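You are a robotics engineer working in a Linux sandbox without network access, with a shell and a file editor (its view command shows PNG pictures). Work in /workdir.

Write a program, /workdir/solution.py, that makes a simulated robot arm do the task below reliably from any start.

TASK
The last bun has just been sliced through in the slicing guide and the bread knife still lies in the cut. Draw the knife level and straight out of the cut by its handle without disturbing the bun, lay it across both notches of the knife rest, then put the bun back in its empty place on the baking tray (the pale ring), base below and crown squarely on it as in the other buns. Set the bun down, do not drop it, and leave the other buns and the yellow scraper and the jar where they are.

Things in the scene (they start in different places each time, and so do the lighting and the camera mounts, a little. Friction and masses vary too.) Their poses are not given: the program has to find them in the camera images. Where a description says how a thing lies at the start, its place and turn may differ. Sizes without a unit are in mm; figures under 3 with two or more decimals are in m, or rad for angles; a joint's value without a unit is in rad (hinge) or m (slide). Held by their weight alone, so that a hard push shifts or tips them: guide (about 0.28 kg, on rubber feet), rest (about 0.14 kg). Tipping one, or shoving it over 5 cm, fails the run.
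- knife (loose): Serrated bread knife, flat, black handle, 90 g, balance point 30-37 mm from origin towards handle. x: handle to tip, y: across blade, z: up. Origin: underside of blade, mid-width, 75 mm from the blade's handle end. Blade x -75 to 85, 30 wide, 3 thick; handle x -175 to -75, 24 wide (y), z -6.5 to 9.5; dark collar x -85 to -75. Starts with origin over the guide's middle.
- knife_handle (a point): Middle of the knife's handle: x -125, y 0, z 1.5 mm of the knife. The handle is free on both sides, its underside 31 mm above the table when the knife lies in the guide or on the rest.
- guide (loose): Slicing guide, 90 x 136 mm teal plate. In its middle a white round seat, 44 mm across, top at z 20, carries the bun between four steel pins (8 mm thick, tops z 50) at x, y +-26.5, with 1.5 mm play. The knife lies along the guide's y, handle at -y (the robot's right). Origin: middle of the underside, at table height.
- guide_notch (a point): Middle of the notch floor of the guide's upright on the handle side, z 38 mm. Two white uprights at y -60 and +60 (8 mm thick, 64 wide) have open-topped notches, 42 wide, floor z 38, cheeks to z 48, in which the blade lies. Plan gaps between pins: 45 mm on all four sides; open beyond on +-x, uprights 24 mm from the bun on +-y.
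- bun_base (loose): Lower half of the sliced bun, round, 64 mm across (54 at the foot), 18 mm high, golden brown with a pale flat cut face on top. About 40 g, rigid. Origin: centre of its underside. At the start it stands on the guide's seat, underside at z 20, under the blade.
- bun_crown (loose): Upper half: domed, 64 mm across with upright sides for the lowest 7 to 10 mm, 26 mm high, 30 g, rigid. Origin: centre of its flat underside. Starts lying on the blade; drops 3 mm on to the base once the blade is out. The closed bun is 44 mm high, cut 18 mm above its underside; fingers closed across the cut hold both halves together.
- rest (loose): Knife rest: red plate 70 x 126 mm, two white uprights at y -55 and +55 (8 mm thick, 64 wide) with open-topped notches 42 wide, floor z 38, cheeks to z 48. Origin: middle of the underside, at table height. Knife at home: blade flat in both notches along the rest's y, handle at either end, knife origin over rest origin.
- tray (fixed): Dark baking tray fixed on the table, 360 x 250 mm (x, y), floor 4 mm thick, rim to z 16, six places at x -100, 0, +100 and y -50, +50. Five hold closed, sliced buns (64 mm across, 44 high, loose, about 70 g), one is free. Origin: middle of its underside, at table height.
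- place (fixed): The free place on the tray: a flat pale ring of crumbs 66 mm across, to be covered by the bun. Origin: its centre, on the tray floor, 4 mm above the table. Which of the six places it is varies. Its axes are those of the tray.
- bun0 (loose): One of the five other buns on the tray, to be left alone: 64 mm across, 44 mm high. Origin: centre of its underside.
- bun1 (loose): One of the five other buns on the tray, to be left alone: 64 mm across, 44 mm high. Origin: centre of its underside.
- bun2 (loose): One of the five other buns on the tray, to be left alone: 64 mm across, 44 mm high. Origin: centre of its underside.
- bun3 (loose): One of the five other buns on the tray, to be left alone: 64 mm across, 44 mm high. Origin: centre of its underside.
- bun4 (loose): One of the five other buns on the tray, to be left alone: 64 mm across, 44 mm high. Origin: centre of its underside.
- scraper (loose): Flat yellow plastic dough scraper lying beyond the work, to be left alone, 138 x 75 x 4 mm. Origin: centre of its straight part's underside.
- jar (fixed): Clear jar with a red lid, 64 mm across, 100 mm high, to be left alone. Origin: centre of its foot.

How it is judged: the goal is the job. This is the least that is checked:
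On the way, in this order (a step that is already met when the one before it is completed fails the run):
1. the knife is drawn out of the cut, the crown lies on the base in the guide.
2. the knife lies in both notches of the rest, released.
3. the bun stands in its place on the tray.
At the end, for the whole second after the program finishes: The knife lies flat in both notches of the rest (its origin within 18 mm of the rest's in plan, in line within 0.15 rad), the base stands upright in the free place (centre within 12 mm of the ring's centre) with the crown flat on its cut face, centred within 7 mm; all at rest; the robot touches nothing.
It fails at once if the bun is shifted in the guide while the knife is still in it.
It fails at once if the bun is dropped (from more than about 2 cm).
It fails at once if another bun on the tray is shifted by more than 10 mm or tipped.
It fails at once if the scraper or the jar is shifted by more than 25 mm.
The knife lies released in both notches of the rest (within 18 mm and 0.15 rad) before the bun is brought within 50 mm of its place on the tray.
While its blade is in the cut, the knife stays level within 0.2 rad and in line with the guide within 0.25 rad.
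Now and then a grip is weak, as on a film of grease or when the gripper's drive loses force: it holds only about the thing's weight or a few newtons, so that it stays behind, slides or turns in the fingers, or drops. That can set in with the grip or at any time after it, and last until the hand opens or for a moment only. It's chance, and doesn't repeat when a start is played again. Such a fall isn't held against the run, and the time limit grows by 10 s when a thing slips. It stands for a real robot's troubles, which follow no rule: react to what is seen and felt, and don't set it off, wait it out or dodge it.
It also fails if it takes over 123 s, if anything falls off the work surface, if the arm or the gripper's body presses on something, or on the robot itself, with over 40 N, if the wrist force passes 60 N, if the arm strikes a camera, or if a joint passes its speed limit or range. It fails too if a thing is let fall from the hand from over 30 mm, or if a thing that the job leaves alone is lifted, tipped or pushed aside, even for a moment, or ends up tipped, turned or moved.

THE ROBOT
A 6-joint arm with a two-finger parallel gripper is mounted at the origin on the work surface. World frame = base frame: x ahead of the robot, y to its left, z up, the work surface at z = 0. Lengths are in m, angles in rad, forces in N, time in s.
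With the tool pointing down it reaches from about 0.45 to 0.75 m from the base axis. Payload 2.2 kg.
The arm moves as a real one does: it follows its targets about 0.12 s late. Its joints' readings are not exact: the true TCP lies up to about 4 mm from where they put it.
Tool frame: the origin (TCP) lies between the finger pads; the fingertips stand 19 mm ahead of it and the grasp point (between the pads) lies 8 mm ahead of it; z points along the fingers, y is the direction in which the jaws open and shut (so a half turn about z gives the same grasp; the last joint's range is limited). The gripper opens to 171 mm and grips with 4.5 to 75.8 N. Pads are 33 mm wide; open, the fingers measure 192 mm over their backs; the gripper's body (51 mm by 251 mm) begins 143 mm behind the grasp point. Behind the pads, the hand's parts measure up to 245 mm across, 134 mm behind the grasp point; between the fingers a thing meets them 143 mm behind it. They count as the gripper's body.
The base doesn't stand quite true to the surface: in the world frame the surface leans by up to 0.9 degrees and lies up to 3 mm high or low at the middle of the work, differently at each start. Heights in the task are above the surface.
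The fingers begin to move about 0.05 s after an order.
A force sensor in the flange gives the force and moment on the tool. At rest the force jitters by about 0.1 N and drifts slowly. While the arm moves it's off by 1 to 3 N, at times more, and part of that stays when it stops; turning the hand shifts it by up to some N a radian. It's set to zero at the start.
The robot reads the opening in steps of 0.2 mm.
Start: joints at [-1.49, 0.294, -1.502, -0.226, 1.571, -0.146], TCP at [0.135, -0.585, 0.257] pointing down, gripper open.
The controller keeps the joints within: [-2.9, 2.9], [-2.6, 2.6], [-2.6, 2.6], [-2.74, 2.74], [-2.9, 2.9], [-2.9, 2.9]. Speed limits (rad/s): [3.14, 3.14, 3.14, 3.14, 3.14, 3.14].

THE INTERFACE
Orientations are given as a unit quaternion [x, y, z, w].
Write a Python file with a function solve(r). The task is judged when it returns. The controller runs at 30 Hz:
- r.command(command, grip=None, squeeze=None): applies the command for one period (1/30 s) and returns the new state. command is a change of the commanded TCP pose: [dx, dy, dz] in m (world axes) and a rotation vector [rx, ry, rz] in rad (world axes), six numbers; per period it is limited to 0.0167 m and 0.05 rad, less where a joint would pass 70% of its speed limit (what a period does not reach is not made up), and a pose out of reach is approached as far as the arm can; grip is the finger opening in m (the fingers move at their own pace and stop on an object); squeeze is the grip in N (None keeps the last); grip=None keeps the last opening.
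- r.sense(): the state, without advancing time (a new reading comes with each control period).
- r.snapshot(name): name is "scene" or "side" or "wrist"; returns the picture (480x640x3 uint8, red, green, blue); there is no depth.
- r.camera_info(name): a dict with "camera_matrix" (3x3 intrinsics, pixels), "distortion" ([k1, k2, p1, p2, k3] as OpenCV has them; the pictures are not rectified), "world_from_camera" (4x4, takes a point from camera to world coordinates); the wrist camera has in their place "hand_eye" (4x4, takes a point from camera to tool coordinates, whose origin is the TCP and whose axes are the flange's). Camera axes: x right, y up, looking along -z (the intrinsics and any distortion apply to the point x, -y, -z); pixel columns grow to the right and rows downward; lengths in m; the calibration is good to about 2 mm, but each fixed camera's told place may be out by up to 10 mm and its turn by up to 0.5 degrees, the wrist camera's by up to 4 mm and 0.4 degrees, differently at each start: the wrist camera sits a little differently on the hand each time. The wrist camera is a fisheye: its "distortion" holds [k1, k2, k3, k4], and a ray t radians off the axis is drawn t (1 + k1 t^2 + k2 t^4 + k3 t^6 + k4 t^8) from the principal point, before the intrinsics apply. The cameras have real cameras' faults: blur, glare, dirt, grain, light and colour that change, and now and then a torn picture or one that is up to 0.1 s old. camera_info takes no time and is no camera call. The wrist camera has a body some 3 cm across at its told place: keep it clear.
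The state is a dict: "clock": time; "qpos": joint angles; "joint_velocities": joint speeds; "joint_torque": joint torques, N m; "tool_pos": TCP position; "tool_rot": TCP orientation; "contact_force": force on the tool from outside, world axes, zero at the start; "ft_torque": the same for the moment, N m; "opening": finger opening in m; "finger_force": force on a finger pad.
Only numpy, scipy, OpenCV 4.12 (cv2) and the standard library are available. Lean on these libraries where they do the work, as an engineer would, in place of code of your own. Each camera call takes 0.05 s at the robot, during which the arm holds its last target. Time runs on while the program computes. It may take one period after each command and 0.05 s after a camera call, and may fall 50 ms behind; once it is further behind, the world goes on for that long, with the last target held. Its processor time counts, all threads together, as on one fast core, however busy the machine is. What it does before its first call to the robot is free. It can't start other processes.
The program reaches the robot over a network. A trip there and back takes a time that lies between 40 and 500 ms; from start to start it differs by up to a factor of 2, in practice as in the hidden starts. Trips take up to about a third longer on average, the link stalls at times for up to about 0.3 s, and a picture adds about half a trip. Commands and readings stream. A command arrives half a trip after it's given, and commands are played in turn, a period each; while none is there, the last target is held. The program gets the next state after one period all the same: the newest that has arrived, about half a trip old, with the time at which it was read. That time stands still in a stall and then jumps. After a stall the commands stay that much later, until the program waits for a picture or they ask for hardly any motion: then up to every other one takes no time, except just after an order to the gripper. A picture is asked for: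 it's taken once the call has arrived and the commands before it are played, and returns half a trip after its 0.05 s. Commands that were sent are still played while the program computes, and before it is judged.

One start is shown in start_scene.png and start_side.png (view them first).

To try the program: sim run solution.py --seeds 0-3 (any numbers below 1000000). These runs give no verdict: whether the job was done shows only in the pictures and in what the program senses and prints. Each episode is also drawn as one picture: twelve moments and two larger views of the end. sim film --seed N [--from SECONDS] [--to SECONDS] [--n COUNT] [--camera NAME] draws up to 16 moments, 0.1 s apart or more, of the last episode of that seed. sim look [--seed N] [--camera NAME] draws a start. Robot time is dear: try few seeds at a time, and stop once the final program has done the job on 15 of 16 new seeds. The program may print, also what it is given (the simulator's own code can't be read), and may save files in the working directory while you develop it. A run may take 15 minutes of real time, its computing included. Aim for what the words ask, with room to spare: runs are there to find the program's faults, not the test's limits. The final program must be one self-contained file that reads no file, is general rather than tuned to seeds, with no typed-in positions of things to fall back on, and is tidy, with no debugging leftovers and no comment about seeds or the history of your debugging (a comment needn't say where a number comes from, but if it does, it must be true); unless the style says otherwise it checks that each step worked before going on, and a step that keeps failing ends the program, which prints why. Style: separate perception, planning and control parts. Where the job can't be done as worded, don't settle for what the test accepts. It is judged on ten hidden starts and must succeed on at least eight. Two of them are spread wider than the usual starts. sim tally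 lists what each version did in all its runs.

View /workdir/start_scene.png

View /workdir/start_side.png

```bash
cd /workdir; ls -la; sim --help; sim run --help; sim look --help; sim film --help; nproc; python3 -c "import scipy,cv2;print(scipy.__version__)"
```

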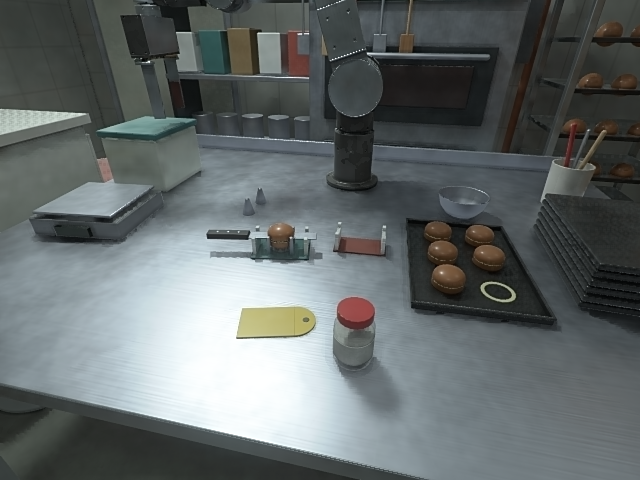

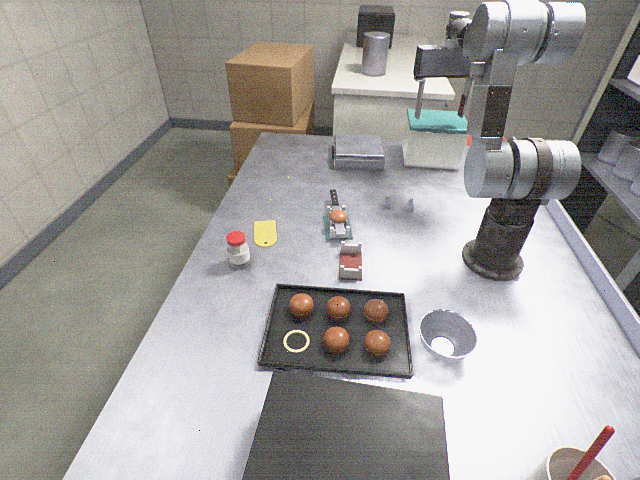

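```text
total 932
drwxr-xr-x  3 agent agent   4096 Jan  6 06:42 .
drwxr-xr-x 23 root  root    4096 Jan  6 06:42 ..
drwxr-xr-x  2 agent agent   4096 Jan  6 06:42 pics
-rw-r--r--  1 agent agent 310652 Jan  1  1970 start_scene.png
-rw-r--r--  1 agent agent 626784 Jan  1  1970 start_side.png
usage: sim [-h] {run,look,film,tally} ...

positional arguments:
  {run,look,film,tally}

options:
  -h, --help            show this help message and exit
usage: sim run [-h] [--seeds SEEDS] [--film] program

positional arguments:
  program

options:
  -h, --help     show this help message and exit
  --seeds SEEDS
  --film
usage: sim look [-h] [--seed SEED] [--camera CAMERA]

options:
  -h, --help       show this help message and exit
  --seed SEED
  --camera CAMERA
usage: sim film [-h] [--seed SEED] [--from START] [--to STOP] [--n N]
                [--camera CAMERA]

options:
  -h, --help       show this help message and exit
  --seed SEED
  --from START
  --to STOP
  --n N
  --camera CAMERA
4
1.16.1
```

```bash
cd /workdir; for s in 1 2 3 4 5 6; do sim look --seed $s; done; sim look --seed 1 --camera wrist; ls -la pics; sim tally
```

```text
picture: /workdir/pics/look_1.png
picture: /workdir/pics/look_2.png
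picture: /workdir/pics/look_3.png
picture: /workdir/pics/look_4.png
picture: /workdir/pics/look_5.png
picture: /workdir/pics/look_6.png
picture: /workdir/pics/look_7.png
total 2708
drwxr-xr-x 2 agent agent   4096 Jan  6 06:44 .
drwxr-xr-x 3 agent agent   4096 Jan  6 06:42 ..
-rw-r--r-- 1 agent agent 309614 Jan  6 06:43 look_1.png
-rw-r--r-- 1 agent agent 335542 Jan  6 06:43 look_2.png
-rw-r--r-- 1 agent agent 348411 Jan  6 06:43 look_3.png
-rw-r--r-- 1 agent agent 331814 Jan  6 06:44 look_4.png
-rw-r--r-- 1 agent agent 540743 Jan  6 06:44 look_5.png
-rw-r--r-- 1 agent agent 467766 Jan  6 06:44 look_6.png
-rw-r--r-- 1 agent agent 411364 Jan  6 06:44 look_7.png
no runs yet
```

```bash
cd /workdir; python3 -c "
import cv2,numpy as np
ims=[cv2.imread(f'pics/look_{i}.png') for i in range(1,7)]
print([i.shape for i in ims])
cv2.imwrite('m.png',np.vstack([np.hstack(ims[0:3]),np.hstack(ims[3:6])]))"
```

View /workdir/m.png

View /workdir/pics/look_7.png

```text
[(480, 640, 3), (480, 640, 3), (480, 640, 3), (480, 640, 3), (480, 640, 3), (480, 640, 3)]
```

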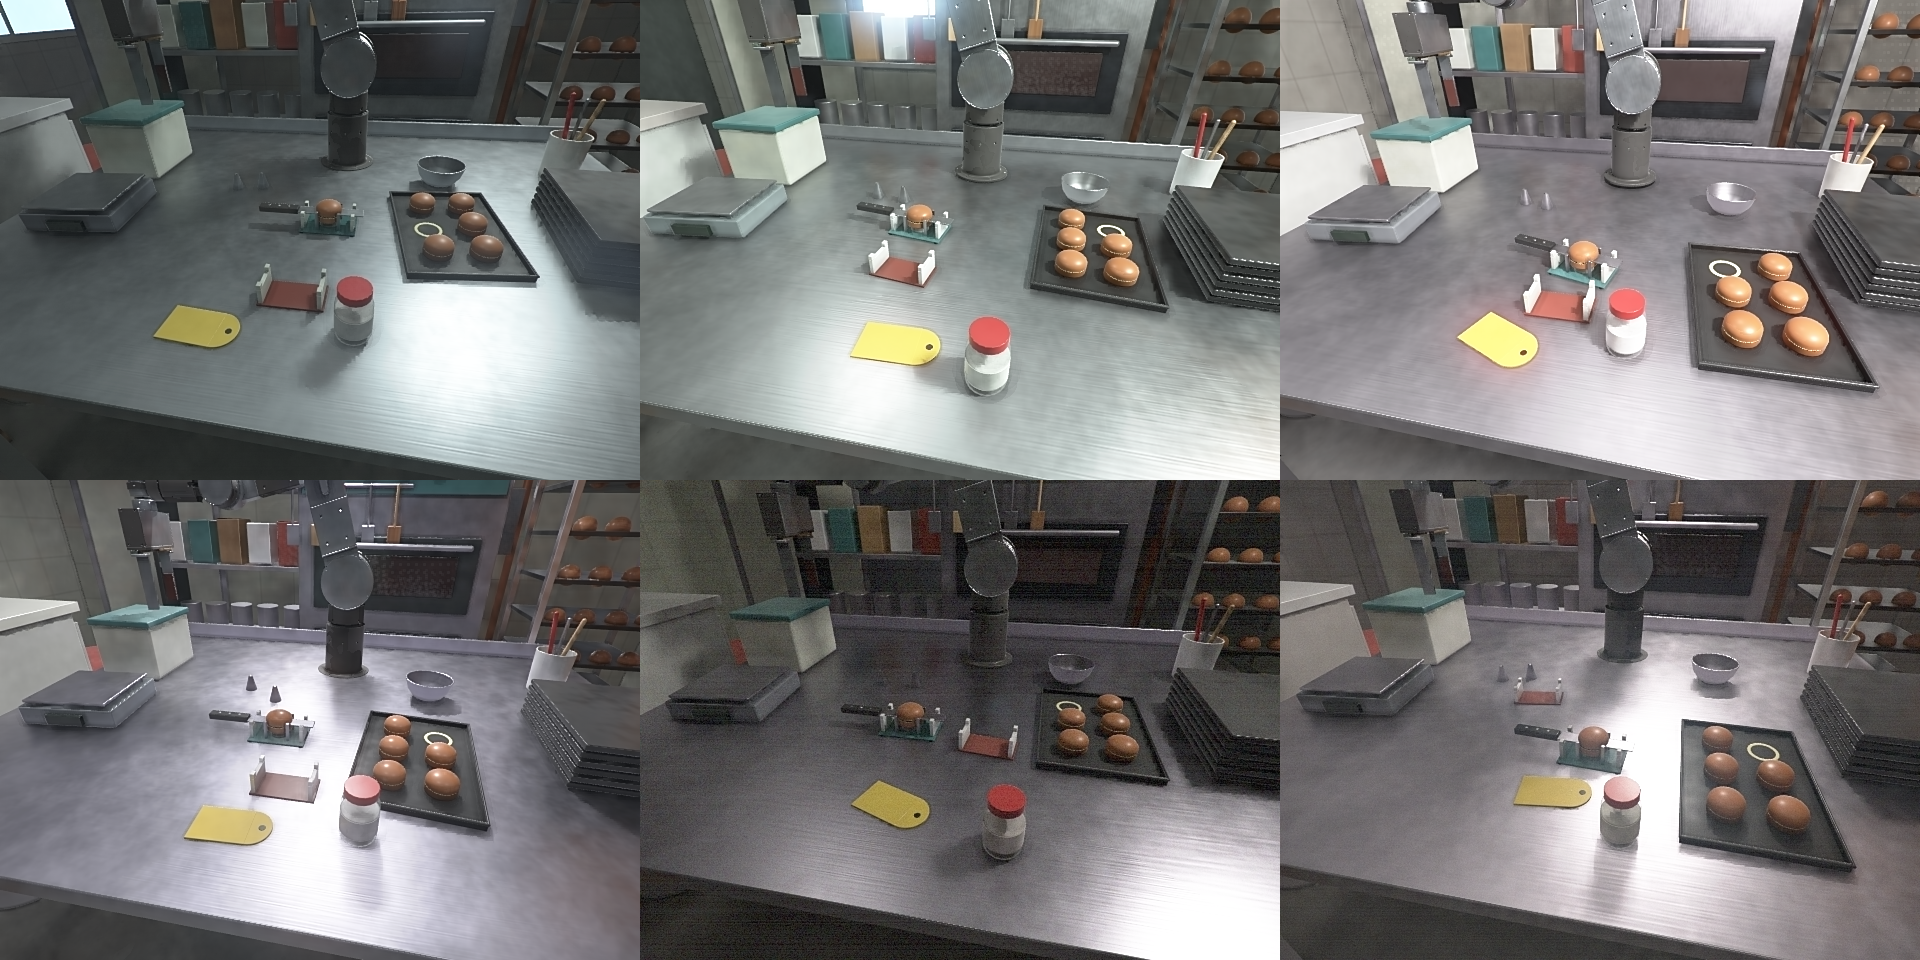

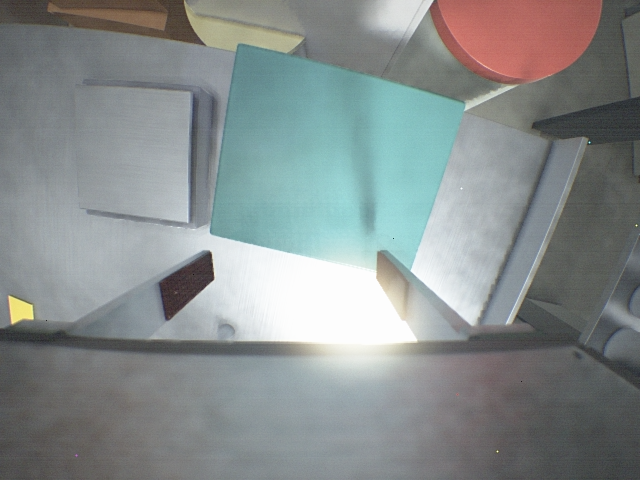

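```bash
mkdir -p /workdir/dev/data; cd /workdir; cat > dev/survey.py <<'E'
import numpy as np, pickle, time, os
from scipy.spatial.transform import Rotation as R
def solve(r):
    s=r.sense(); print(s)
    info={n:r.camera_info(n) for n in ('scene','side','wrist')}
    print(info)
    log=[]; shots=[]
    P=np.array(s['tool_pos']); Q=R.from_quat(s['tool_rot'])
    def down(yaw): return R.from_euler('z',yaw)*R.from_matrix(np.diag([1,-1,-1.]))
    print(Q.as_matrix())
    def go(p,q,grip=None):
        nonlocal P,Q
        d=np.array(p)-P; w=(q*Q.inv()).as_rotvec()
        n=int(max(np.linalg.norm(d)/0.25,np.linalg.norm(w)/0.9,0.3)*30*1.5)
        u=np.linspace(0,1,n+1); u=np.diff(u*u*(3-2*u))
        for k in u: log.append(r.command(np.r_[d*k,w*k],grip=grip))
        P=np.array(p);Q=q
        for k in range(15): log.append(r.command(np.zeros(6)))
    def snap(n):
        t=r.sense()['clock']; im=r.snapshot(n); s=r.sense(); shots.append((n,im,s)); print(n,t,s['clock'],np.round(s['tool_pos'],4),np.round(P,4),np.round(s['qpos'],2),np.round(s['contact_force'],2))
    snap('scene');snap('side');snap('wrist')
    y0=np.arctan2(Q.as_matrix()[1,0],Q.as_matrix()[0,0]); print('yaw',y0)
    go([0.4,-0.4,0.27],down(y0))
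    go([0.55,-0.1,0.2],down(y0));snap('wrist')
    go([0.55,-0.1,0.13],down(y0),0.08);snap('wrist')
    go([0.55,-0.1,0.13],down(y0+np.pi/2),0.17);snap('wrist')
    go([0.55,-0.1,0.13],down(y0+np.pi),0.05);snap('wrist');snap('scene');snap('side')
    go([0.55,0.25,0.13],down(y0+np.pi),0.024);snap('wrist')
    k=len(os.listdir('/workdir/dev/data'))
    pickle.dump((info,log,shots),open(f'/workdir/dev/data/s{k}.pkl','wb'))
E
time sim run dev/survey.py --seeds 1
```

```text
seed 1: ran (24.01 s)
  peaks (forces smoothed over 0.04 s; joint_speed as a share of its limit): {'wrist_N': 3.18, 'joint_speed': 0.29}
  printed:
    {'clock': 0.0, 'qpos': array([-1.49051527,  0.29433978, -1.51245058, -0.22039449,  1.57076953,
           -0.1462977 ]), 'joint_velocities': array([-2.33349702e-03,  6.63718058e-05, -7.60237687e-04, -4.75708621e-04,
            1.92658158e-04,  1.48772864e-03]), 'joint_torque': array([ 6.26630811e-01, -4.60856591e+01,  2.79128099e+01, -6.27691700e+00,
            2.20565311e-02,  6.50852933e-03]), 'tool_pos': array([ 0.13433587, -0.57935398,  0.25119877]), 'tool_rot': array([ 0.78248666, -0.6226185 , -0.00533998, -0.00568507]), 'contact_force': array([0., 0., 0.]), 'ft_torque': array([0.00682887, 0.00455232, 0.00257319]), 'finger_force': 0.0, 'opening': 0.17134200000000002}
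    {'scene': {'camera_matrix': array([[348.66666667,   0.        , 319.83333333],
           [  0.        , 348.66666667, 239.83333333],
           [  0.        ,   0.        ,   1.        ]]), 'distortion': array([0., 0., 0., 0., 0.]), 'world_from_camera': array([[-0.17476564, -0.54841651,  0.81773853,  1.18068106],
           [ 0.98451187, -0.08560381,  0.15299793,  0.11812931],
           [-0.01390506,  0.83181207,  0.55488316,  0.44943189],
           [ 0.        ,  0.        ,  0.        ,  1.        ]])}, 'side': {'camera_matrix': array([[366.18,   0.  , 321.49],
           [  0.  , 366.23, 235.12],
           [  0.  ,   0.  ,   1.  ]]), 'distortion': array([-0.03299,  0.0374 ,  0.00034, -0.00014, -0.01302]), 'world_from_camera': array([[-0.99710483,  0.05796029, -0.04921954,  0.48304085],
           [-0.07500187, -0.64311411,  0.76208855,  0.8824441 ],
           [ 0.0125171 ,  0.76357373,  0.64559931,  0.80323597],
           [ 0.        ,  0.        ,  0.        ,  1.        ]])}, 'wrist': {'camera_matrix': array([[237.05,   0.  , 319.5 ],
           [  0.  , 237.6 , 239.5 ],
           [  0.  ,   0.  ,   1.  ]]), 'distortion': array([0.3497, 0.0012, 0.    , 0.    ]), 'hand_eye': array([[ 1.56975851e-04,  9.74342121e-01,  2.25072002e-01,
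             7.93515011e-02],
           [ 9.99999831e-01, -2.78896607e-04,  5.09902992e-04,
             2.20543961e-02],
           [ 5.59591781e-04,  2.25071884e-01, -9.74342001e-01,
            -2.19748121e-01],
           [ 0.00000000e+00,  0.00000000e+00,  0.00000000e+00,
             1.00000000e+00]])}}
    [[ 0.22463539 -0.97444205 -0.00127766]
     [-0.97432062 -0.22462778  0.01554652]
     [-0.01543618 -0.00224744 -0.99987833]]
    scene 0.0 0.5667 [ 0.1344 -0.5793  0.2512] [ 0.1343 -0.5794  0.2512] [-1.49  0.29 -1.51 -0.22  1.57 -0.15] [0.06 0.16 0.1 ]
    side 0.5667 1.3417 [ 0.1344 -0.5794  0.2512] [ 0.1343 -0.5794  0.2512] [-1.49  0.29 -1.51 -0.22  1.57 -0.15] [-0.04  0.01  0.33]
    wrist 1.3417 2.15 [ 0.1344 -0.5794  0.2512] [ 0.1343 -0.5794  0.2512] [-1.49  0.29 -1.51 -0.22  1.57 -0.15] [-0.22  0.11  0.14]
    yaw -1.3442000126259133
    wrist 7.0833 7.9 [ 0.5506 -0.1054  0.2063] [ 0.55 -0.1   0.2 ] [-0.34  0.23 -1.79 -0.45  1.56  1.01] [-0.11  0.1   0.58]
    wrist 8.8417 9.6583 [ 0.5509 -0.1054  0.1369] [ 0.55 -0.1   0.13] [-0.34  0.35 -1.91 -0.69  1.56  1.01] [0.07 0.36 0.96]
    wrist 12.7667 13.5583 [ 0.5505 -0.1053  0.1362] [ 0.55 -0.1   0.13] [-0.35  0.34 -1.92 -0.71  1.58 -0.58] [1.53 9.78 0.47]
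    wrist 16.65 17.4583 [ 0.5506 -0.1053  0.1363] [ 0.55 -0.1   0.13] [-0.35  0.35 -1.89 -0.66  1.58 -2.15] [-7.99 10.71  0.63]
    scene 17.4583 18.2583 [ 0.5506 -0.1053  0.1363] [ 0.55 -0.1   0.13] [-0.35  0.35 -1.89 -0.66  1.58 -2.15] [-7.88 10.86  0.36]
    side 18.2583 19.0167 [ 0.5506 -0.1053  0.1363] [ 0.55 -0.1   0.13] [-0.35  0.35 -1.89 -0.66  1.58 -2.15] [-8.01 10.78  0.26]
    wrist 21.6417 22.4667 [0.5506 0.2447 0.1364] [0.55 0.25 0.13] [ 0.26  0.46 -1.74 -0.63  1.59 -1.53] [-7.73 10.75  0.6 ]
seed 1 drawn, picture: /workdir/pics/film_1_1.png
1 run

real	0m41.882s
user	0m0.078s
sys	0m0.009s
```

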